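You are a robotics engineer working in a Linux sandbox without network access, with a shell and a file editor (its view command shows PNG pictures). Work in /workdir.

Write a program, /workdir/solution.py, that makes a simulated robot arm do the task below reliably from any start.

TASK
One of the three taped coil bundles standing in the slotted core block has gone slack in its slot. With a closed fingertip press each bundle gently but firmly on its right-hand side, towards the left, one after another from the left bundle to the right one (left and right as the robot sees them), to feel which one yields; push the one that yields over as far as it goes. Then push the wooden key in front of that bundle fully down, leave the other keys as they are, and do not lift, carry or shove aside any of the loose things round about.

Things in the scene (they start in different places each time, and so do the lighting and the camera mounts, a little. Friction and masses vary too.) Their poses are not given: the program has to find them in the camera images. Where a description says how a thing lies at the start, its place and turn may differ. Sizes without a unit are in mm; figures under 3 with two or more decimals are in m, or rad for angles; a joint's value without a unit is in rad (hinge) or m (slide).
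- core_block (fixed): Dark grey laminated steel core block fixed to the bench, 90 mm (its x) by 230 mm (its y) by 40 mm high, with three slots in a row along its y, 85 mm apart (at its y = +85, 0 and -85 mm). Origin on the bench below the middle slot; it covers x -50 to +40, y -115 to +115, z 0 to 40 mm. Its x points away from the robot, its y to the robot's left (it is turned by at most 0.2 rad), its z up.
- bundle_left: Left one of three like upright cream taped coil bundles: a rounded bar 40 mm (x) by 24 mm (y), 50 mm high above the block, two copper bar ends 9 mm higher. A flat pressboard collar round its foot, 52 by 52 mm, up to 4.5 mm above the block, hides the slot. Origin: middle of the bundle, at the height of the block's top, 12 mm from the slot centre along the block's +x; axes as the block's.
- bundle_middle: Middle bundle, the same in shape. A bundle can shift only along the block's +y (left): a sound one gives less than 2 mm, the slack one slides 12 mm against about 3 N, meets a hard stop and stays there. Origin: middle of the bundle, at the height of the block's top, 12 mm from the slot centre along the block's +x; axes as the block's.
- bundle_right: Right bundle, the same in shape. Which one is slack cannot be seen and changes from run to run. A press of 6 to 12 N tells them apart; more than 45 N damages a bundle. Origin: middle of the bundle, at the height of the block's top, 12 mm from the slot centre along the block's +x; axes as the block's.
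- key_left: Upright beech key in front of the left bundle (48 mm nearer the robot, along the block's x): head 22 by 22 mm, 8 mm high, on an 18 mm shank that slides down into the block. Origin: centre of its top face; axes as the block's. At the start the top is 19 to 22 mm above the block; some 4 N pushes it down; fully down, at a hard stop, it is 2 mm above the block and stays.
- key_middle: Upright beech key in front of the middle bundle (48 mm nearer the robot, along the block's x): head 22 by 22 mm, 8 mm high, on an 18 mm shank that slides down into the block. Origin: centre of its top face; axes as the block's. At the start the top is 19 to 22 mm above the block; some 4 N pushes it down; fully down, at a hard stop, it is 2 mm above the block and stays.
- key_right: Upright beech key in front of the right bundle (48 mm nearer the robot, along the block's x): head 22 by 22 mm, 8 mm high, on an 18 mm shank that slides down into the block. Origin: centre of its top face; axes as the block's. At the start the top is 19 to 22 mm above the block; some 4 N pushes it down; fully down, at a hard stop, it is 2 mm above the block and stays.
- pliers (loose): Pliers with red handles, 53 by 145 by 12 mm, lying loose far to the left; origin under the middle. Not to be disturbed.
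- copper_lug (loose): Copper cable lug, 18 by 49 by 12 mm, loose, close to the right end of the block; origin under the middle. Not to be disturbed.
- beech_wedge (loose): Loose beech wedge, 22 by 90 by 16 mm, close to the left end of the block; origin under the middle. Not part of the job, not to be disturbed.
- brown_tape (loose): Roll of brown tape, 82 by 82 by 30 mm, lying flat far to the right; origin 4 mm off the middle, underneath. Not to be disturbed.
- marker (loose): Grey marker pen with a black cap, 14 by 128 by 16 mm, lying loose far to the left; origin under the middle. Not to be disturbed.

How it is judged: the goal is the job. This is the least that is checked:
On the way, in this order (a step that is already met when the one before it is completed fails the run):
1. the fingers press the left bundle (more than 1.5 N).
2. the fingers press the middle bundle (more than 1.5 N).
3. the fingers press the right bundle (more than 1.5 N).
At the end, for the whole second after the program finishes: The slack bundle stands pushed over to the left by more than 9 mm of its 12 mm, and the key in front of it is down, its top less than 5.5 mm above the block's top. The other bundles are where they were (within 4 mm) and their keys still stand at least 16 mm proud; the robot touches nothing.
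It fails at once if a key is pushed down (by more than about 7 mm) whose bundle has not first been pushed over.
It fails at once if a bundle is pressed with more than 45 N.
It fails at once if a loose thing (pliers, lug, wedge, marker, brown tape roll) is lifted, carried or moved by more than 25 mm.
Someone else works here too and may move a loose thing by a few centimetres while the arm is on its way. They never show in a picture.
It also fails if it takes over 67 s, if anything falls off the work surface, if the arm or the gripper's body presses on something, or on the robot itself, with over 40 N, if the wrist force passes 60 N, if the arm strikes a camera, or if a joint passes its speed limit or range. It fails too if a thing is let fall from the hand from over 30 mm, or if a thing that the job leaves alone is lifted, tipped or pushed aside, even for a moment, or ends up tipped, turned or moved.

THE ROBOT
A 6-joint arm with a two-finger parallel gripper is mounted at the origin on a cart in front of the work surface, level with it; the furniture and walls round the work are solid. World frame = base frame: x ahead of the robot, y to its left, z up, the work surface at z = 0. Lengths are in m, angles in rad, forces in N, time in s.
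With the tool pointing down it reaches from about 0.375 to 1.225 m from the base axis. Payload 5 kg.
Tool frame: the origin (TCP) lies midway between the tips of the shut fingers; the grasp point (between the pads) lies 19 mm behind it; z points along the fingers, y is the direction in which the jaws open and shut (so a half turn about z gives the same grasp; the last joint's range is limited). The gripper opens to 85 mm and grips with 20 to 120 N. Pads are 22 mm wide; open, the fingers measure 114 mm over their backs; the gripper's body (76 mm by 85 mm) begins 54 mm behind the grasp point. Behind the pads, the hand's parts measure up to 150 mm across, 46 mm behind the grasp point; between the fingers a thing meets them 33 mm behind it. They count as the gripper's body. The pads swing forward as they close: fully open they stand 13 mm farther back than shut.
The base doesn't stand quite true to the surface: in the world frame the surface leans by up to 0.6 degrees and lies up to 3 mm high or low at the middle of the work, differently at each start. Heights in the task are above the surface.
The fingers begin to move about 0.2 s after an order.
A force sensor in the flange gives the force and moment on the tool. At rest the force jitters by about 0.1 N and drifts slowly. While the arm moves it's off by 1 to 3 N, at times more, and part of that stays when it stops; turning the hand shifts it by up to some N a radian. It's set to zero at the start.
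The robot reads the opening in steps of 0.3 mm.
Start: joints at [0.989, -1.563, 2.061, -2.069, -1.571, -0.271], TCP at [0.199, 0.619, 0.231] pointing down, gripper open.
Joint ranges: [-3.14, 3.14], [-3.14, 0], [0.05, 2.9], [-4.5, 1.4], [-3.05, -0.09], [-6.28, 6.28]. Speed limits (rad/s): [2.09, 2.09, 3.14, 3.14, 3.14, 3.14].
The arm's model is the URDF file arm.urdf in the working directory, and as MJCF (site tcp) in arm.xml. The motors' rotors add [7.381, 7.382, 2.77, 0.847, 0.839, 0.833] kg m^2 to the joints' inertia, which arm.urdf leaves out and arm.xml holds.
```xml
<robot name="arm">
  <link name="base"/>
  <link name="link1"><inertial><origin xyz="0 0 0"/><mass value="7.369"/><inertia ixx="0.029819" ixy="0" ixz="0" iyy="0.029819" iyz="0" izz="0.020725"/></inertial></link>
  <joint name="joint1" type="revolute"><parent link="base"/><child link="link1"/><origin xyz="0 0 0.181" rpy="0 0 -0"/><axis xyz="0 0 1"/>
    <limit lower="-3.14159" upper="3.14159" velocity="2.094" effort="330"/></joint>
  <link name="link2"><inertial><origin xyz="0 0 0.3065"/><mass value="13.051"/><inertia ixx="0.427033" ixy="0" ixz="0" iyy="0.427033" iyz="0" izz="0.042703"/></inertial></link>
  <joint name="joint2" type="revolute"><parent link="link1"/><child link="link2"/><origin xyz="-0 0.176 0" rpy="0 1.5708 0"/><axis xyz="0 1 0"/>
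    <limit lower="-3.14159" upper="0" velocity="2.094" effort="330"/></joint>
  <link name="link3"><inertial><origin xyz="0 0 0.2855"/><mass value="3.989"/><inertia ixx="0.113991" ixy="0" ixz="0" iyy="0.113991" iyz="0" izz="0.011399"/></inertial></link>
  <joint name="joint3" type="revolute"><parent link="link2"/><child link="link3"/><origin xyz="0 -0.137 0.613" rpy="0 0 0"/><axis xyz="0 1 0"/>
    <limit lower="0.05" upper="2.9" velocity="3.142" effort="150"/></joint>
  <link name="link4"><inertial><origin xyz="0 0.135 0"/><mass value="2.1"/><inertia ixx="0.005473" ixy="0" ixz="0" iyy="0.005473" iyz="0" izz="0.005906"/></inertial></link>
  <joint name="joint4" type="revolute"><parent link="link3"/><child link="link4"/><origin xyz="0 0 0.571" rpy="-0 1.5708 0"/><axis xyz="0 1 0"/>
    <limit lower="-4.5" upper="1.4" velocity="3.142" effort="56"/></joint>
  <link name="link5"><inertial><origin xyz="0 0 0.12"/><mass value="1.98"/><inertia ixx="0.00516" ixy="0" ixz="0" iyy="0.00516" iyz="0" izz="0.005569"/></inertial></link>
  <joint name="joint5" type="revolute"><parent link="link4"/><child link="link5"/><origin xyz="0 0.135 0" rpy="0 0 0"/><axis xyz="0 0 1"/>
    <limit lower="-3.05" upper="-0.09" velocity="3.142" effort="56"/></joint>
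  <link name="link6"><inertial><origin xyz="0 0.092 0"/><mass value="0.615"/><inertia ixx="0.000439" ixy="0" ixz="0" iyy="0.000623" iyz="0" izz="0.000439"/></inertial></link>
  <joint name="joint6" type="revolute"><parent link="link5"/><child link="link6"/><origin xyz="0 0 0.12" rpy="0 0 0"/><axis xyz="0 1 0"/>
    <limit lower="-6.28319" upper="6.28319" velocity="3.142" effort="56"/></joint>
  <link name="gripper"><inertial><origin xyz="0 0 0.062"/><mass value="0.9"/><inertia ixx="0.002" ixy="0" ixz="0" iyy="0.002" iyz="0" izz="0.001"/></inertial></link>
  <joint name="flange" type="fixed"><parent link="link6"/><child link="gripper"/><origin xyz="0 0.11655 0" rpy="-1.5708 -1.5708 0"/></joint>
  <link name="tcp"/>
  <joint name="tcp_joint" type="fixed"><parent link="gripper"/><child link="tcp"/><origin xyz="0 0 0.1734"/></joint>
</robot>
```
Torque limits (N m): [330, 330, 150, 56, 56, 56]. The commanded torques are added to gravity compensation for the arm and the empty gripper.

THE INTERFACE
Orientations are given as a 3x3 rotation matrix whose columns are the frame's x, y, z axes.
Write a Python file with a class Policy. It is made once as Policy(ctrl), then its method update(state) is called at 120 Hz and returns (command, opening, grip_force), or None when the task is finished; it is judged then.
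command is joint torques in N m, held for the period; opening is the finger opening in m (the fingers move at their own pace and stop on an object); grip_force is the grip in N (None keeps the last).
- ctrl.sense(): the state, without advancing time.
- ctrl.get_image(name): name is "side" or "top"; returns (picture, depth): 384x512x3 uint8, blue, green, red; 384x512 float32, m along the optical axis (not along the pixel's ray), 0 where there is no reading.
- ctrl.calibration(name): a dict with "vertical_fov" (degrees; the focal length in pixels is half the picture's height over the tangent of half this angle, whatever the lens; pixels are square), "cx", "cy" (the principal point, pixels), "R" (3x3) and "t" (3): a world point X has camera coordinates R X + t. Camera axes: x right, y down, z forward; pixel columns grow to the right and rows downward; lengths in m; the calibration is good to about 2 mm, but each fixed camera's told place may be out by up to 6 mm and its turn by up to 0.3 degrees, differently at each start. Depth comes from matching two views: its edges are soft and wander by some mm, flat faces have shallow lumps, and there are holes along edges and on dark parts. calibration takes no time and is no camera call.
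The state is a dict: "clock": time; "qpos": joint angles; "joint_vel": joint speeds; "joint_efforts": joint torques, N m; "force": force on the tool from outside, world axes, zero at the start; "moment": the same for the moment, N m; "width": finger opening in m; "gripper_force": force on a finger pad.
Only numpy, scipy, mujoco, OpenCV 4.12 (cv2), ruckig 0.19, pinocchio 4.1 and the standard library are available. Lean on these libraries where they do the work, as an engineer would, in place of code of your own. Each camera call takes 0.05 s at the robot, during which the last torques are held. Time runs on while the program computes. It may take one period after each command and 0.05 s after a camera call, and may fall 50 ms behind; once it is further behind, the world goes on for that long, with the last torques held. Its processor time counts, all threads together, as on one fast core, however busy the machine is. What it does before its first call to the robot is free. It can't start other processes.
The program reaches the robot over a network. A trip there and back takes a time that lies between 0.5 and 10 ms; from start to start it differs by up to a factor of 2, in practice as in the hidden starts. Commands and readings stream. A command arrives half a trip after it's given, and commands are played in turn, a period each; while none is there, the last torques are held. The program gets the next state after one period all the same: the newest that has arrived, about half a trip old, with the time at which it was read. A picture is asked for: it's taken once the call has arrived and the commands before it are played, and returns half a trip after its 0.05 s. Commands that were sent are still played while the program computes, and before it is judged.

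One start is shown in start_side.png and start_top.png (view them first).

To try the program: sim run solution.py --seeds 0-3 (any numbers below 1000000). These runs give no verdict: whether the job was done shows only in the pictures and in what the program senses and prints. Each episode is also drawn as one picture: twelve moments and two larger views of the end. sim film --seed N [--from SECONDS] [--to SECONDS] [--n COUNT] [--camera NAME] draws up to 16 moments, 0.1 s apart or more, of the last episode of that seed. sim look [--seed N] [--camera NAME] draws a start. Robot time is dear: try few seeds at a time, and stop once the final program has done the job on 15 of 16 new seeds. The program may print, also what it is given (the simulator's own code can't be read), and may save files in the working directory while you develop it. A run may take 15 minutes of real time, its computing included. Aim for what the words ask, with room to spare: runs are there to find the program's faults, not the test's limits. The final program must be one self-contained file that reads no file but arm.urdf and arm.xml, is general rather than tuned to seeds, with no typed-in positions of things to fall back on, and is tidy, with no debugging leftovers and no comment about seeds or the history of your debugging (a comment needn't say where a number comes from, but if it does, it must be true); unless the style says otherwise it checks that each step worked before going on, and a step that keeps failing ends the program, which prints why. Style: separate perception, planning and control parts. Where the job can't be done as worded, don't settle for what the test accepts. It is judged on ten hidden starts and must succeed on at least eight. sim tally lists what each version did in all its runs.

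View /workdir/start_side.png

View /workdir/start_top.png

```bash
cd /workdir; ls -la; cat arm.xml; sim --help; sim run --help; nproc
```

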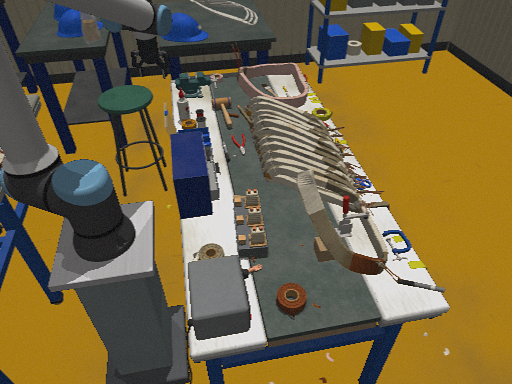

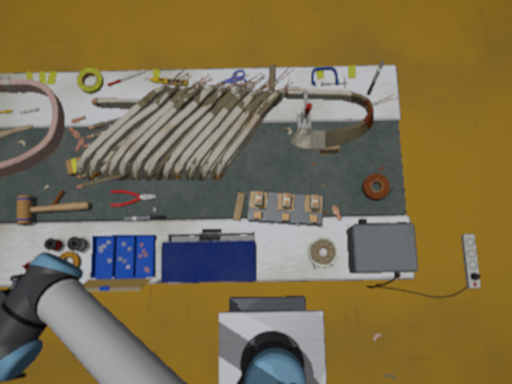

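```text
total 640
drwxr-xr-x  3 agent agent   4096 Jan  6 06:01 .
drwxr-xr-x 23 root  root    4096 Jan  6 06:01 ..
-rw-r--r--  1 agent agent   2861 Jan  1  1970 arm.urdf
-rw-r--r--  1 agent agent   1916 Jan  1  1970 arm.xml
drwxr-xr-x  2 agent agent   4096 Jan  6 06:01 pics
-rw-r--r--  1 agent agent 368520 Jan  1  1970 start_side.png
-rw-r--r--  1 agent agent 262824 Jan  1  1970 start_top.png
<mujoco model="arm">
  <compiler angle="radian" eulerseq="XYZ"/>
  <worldbody>
    <body name="link1" pos="0 0 0.181" euler="0 0 -0">
      <joint name="joint1" axis="0 0 1" range="-3.14159 3.14159" armature="7.38"/>
      <inertial pos="0 0 0" mass="7.369" fullinertia="0.029819 0.029819 0.020725 0 0 0"/>
      <body name="link2" pos="-0 0.176 0" euler="0 1.5708 0">
        <joint name="joint2" axis="0 1 0" range="-3.14159 0" armature="7.38"/>
        <inertial pos="0 0 0.3065" mass="13.051" fullinertia="0.427033 0.427033 0.042703 0 0 0"/>
        <body name="link3" pos="0 -0.137 0.613" euler="0 0 0">
          <joint name="joint3" axis="0 1 0" range="0.05 2.9" armature="2.77"/>
          <inertial pos="0 0 0.2855" mass="3.989" fullinertia="0.113991 0.113991 0.011399 0 0 0"/>
          <body name="link4" pos="0 0 0.571" euler="-0 1.5708 0">
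            <joint name="joint4" axis="0 1 0" range="-4.5 1.4" armature="0.847"/>
            <inertial pos="0 0.135 0" mass="2.1" fullinertia="0.005473 0.005473 0.005906 0 0 0"/>
            <body name="link5" pos="0 0.135 0" euler="0 0 0">
              <joint name="joint5" axis="0 0 1" range="-3.05 -0.09" armature="0.839"/>
              <inertial pos="0 0 0.12" mass="1.98" fullinertia="0.00516 0.00516 0.005569 0 0 0"/>
              <body name="link6" pos="0 0 0.12" euler="0 0 0">
                <joint name="joint6" axis="0 1 0" range="-6.28319 6.28319" armature="0.833"/>
                <inertial pos="0 0.092 0" mass="0.615" fullinertia="0.000439 0.000623 0.000439 0 0 0"/>
                <body name="gripper" pos="0 0.11655 0" euler="-1.5708 -1.5708 0">
                  <inertial pos="0 0 0.062" mass="0.9" diaginertia="0.002 0.002 0.001"/>
                  <site name="tcp" pos="0 0 0.1734"/>
                </body>
              </body>
            </body>
          </body>
        </body>
      </body>
    </body>
  </worldbody>
</mujoco>usage: sim [-h] {run,look,film,tally} ...

positional arguments:
  {run,look,film,tally}

options:
  -h, --help            show this help message and exit
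usage: sim run [-h] [--seeds SEEDS] [--film] program

positional arguments:
  program

options:
  -h, --help     show this help message and exit
  --seeds SEEDS
  --film
4
```

```bash
cd /workdir; mkdir -p dev; cat > dev/cap.py <<'E'
import numpy as np, pickle, time, os
class Policy:
    def __init__(s, ctrl):
        d={}
        for n in ("top","side"):
            d[n]=[ctrl.get_image(n) for _ in range(3)]
            d[n+"_cal"]=ctrl.calibration(n)
        d['state']=ctrl.sense()
        print(d['state'], d['top_cal'], d['side_cal'])
        k=abs(hash(float(d['top_cal']['t'][0])))%100000
        print(k)
        pickle.dump(d,open(f'/workdir/dev/cap_{k}.pkl','wb'))
    def update(s, st): return None
E
sim run dev/cap.py --seeds 0-5; ls dev pics; sim look --help
```

```text
seed 0: ran (1.63 s)
  peaks (forces smoothed over 0.04 s; joint_speed as a share of its limit): {'wrist_N': 0.39, 'joint_speed': 0.0}
  printed:
    {'clock': 0.3333, 'qpos': array([ 0.98900075, -1.56290026,  2.06202443, -2.06852763, -1.5707873 ,
           -0.27100203]), 'joint_vel': array([ 3.00679246e-03, -3.24732093e-03, -3.54684799e-03, -4.87360582e-05,
            1.02931470e-04,  2.95176826e-03]), 'joint_efforts': array([ 5.82230012e-03, -4.25483819e+01, -4.13092282e+01, -4.07509622e+00,
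           -1.38205002e-02,  1.00195212e-02]), 'force': array([-0.10024031,  0.12111114, -0.17149835]), 'moment': array([-0.00105644,  0.0061993 ,  0.00323517]), 'gripper_force': 0.0, 'width': 0.085255} {'vertical_fov': 47.85736866624589, 'cx': 255.43521330104255, 'cy': 195.084117854618, 'R': array([[-0.00456636, -0.99997929, -0.0045352 ],
           [-0.97928749,  0.00538982, -0.20240295],
           [ 0.2024232 ,  0.00351702, -0.97929182]]), 't': array([0.05810784, 0.51921147, 1.27871208])} {'vertical_fov': 51.72914489192061, 'cx': 258.17697967304275, 'cy': 197.49311048154726, 'R': array([[ 0.97973429, -0.19931526, -0.01985311],
           [-0.14534016, -0.63919846, -0.75518314],
           [ 0.13782945,  0.74276427, -0.65521316]]), 't': array([-0.47879958,  0.14472077,  1.26324275])}
    66512
seed 1: ran (1.65 s)
  peaks (forces smoothed over 0.04 s; joint_speed as a share of its limit): {'wrist_N': 0.39, 'joint_speed': 0.0}
  printed:
    {'clock': 0.35, 'qpos': array([ 0.9890084 , -1.56290554,  2.06202723, -2.06852681, -1.57078735,
           -0.27099945]), 'joint_vel': array([ 0.00160211, -0.00047037, -0.00076228, -0.00083572, -0.00304447,
           -0.00321084]), 'joint_efforts': array([-4.26116218e-01, -4.18572889e+01, -4.15963668e+01, -4.08494392e+00,
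           -2.48569518e-03, -1.26466655e-02]), 'force': array([-0.07492843,  0.21499976,  0.25459641]), 'moment': array([-0.00270896,  0.00163843,  0.00060868]), 'gripper_force': 0.0, 'width': 0.085255} {'vertical_fov': 47.85736866624589, 'cx': 255.43521330104255, 'cy': 195.084117854618, 'R': array([[-0.01898372, -0.99981156,  0.00405735],
           [-0.98519335,  0.01801426, -0.17049797],
           [ 0.17039275, -0.00723396, -0.98534967]]), 't': array([0.04786797, 0.48643506, 1.28837563])} {'vertical_fov': 51.72914489192061, 'cx': 258.17697967304275, 'cy': 197.49311048154726, 'R': array([[ 0.98382848, -0.17833826, -0.0166431 ],
           [-0.13396328, -0.67096842, -0.72928405],
           [ 0.11889225,  0.71971998, -0.68400861]]), 't': array([-0.4858773 ,  0.11799448,  1.28250719])}
    99280
seed 2: ran (1.63 s)
  peaks (forces smoothed over 0.04 s; joint_speed as a share of its limit): {'wrist_N': 0.38, 'joint_speed': 0.0}
  printed:
    {'clock': 0.3333, 'qpos': array([ 0.98900167, -1.56289744,  2.06202068, -2.06852869, -1.57078629,
           -0.27099993]), 'joint_vel': array([-0.00244318, -0.00079827, -0.00086475, -0.00096186, -0.00118256,
            0.00147663]), 'joint_efforts': array([ 1.41532401e-01, -4.27644516e+01, -4.12732940e+01, -4.09124970e+00,
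           -2.86396969e-02, -2.46489364e-03]), 'force': array([ 0.19522927, -0.14334566, -0.14836668]), 'moment': array([-0.00608515, -0.00504765, -0.0014176 ]), 'gripper_force': 0.0, 'width': 0.085255} {'vertical_fov': 47.85736866624589, 'cx': 255.43521330104255, 'cy': 195.084117854618, 'R': array([[-0.02888985, -0.99946173, -0.01554415],
           [-0.97949489,  0.03140774, -0.19900584],
           [ 0.19938693,  0.00947616, -0.97987502]]), 't': array([0.05873009, 0.50176834, 1.30353125])} {'vertical_fov': 51.72914489192061, 'cx': 258.17697967304275, 'cy': 197.49311048154726, 'R': array([[ 0.98221881, -0.1873434 , -0.01219253],
           [-0.13031044, -0.63356885, -0.7626334 ],
           [ 0.13514953,  0.75066168, -0.64671605]]), 't': array([-0.4959962 ,  0.1641526 ,  1.27052697])}
    33840
seed 3: ran (1.63 s)
  peaks (forces smoothed over 0.04 s; joint_speed as a share of its limit): {'wrist_N': 0.39, 'joint_speed': 0.0}
  printed:
    {'clock': 0.3333, 'qpos': array([ 0.98899736, -1.56289867,  2.06202112, -2.06852565, -1.57079149,
           -0.27100361]), 'joint_vel': array([ 0.00027975, -0.00252858, -0.00093798,  0.00030056,  0.00036503,
           -0.00019305]), 'joint_efforts': array([ 5.25692363e-01, -4.27685870e+01, -4.12680174e+01, -4.07999598e+00,
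            3.78872083e-02, -1.36296260e-02]), 'force': array([-0.07439343,  0.05772924,  0.14784037]), 'moment': array([ 0.00143513, -0.00173677,  0.0089518 ]), 'gripper_force': 0.0, 'width': 0.085255} {'vertical_fov': 47.85736866624589, 'cx': 255.43521330104255, 'cy': 195.084117854618, 'R': array([[-0.01222728, -0.99989234, -0.00811246],
           [-0.98068746,  0.01357542, -0.19510976],
           [ 0.19519889,  0.00557013, -0.98074786]]), 't': array([0.04978174, 0.4993901 , 1.2962426 ])} {'vertical_fov': 51.72914489192061, 'cx': 258.17697967304275, 'cy': 197.49311048154726, 'R': array([[ 0.98386409, -0.17611261,  0.03155626],
           [-0.09299301, -0.65402914, -0.75073177],
           [ 0.15285205,  0.73568352, -0.65985302]]), 't': array([-0.49655964,  0.11710312,  1.26468392])}
    57040
seed 4: ran (1.64 s)
  peaks (forces smoothed over 0.04 s; joint_speed as a share of its limit): {'wrist_N': 0.38, 'joint_speed': 0.0}
  printed:
    {'clock': 0.3417, 'qpos': array([ 0.98900446, -1.56290514,  2.06202773, -2.06852658, -1.57078632,
           -0.2709989 ]), 'joint_vel': array([ 0.00300877, -0.00098148, -0.00292252, -0.00017852, -0.00033377,
            0.00132298]), 'joint_efforts': array([-3.72995896e-01, -4.18616406e+01, -4.15636078e+01, -4.16331361e+00,
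           -1.36996489e-02,  4.67822702e-02]), 'force': array([ 0.23006453, -0.19275036, -0.05711381]), 'moment': array([0.0079043 , 0.00116363, 0.00296461]), 'gripper_force': 0.0, 'width': 0.085255} {'vertical_fov': 47.85736866624589, 'cx': 255.43521330104255, 'cy': 195.084117854618, 'R': array([[-0.07351162, -0.99728747, -0.00370632],
           [-0.97734529,  0.07278026, -0.19874409],
           [ 0.19847474, -0.01098764, -0.98004441]]), 't': array([0.07221906, 0.51871487, 1.27339398])} {'vertical_fov': 51.72914489192061, 'cx': 258.17697967304275, 'cy': 197.49311048154726, 'R': array([[ 0.98345339, -0.18087343,  0.01020935],
           [-0.11384511, -0.66087521, -0.74181079],
           [ 0.14092097,  0.72837405, -0.67053152]]), 't': array([-0.50032141,  0.13594059,  1.27329428])}
    51328
seed 5: ran (1.64 s)
  peaks (forces smoothed over 0.04 s; joint_speed as a share of its limit): {'wrist_N': 0.39, 'joint_speed': 0.0}
  printed:
    {'clock': 0.3417, 'qpos': array([ 0.9890024 , -1.56289712,  2.06202282, -2.06852723, -1.57078782,
           -0.27100102]), 'joint_vel': array([-2.81567168e-03,  1.17789566e-03, -5.57085718e-05, -2.85382230e-03,
           -7.58283160e-04, -1.25877109e-03]), 'joint_efforts': array([-3.46803852e-02, -4.26987148e+01, -4.13225843e+01, -4.06588179e+00,
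           -2.55575695e-02, -6.35962577e-03]), 'force': array([-0.00584995,  0.08458172,  0.15883628]), 'moment': array([-0.00731466, -0.00531546,  0.00335291]), 'gripper_force': 0.0, 'width': 0.085255} {'vertical_fov': 47.85736866624589, 'cx': 255.43521330104255, 'cy': 195.084117854618, 'R': array([[-0.03704561, -0.99924093, -0.01204971],
           [-0.97714594,  0.03874687, -0.20900835],
           [ 0.20931658,  0.00403148, -0.97783962]]), 't': array([0.05917812, 0.50740563, 1.29809422])} {'vertical_fov': 51.72914489192061, 'cx': 258.17697967304275, 'cy': 197.49311048154726, 'R': array([[ 0.98647682, -0.16301132, -0.01705266],
           [-0.11841362, -0.63689792, -0.76180001],
           [ 0.11332122,  0.75351732, -0.6475878 ]]), 't': array([-0.47879182,  0.14467191,  1.27849253])}
    53568
6 run
dev:
cap.py
cap_33840.pkl
cap_51328.pkl
cap_53568.pkl
cap_57040.pkl
cap_66512.pkl
cap_99280.pkl

pics:
usage: sim look [-h] [--seed SEED] [--camera CAMERA]

options:
  -h, --help       show this help message and exit
  --seed SEED
  --camera CAMERA
```

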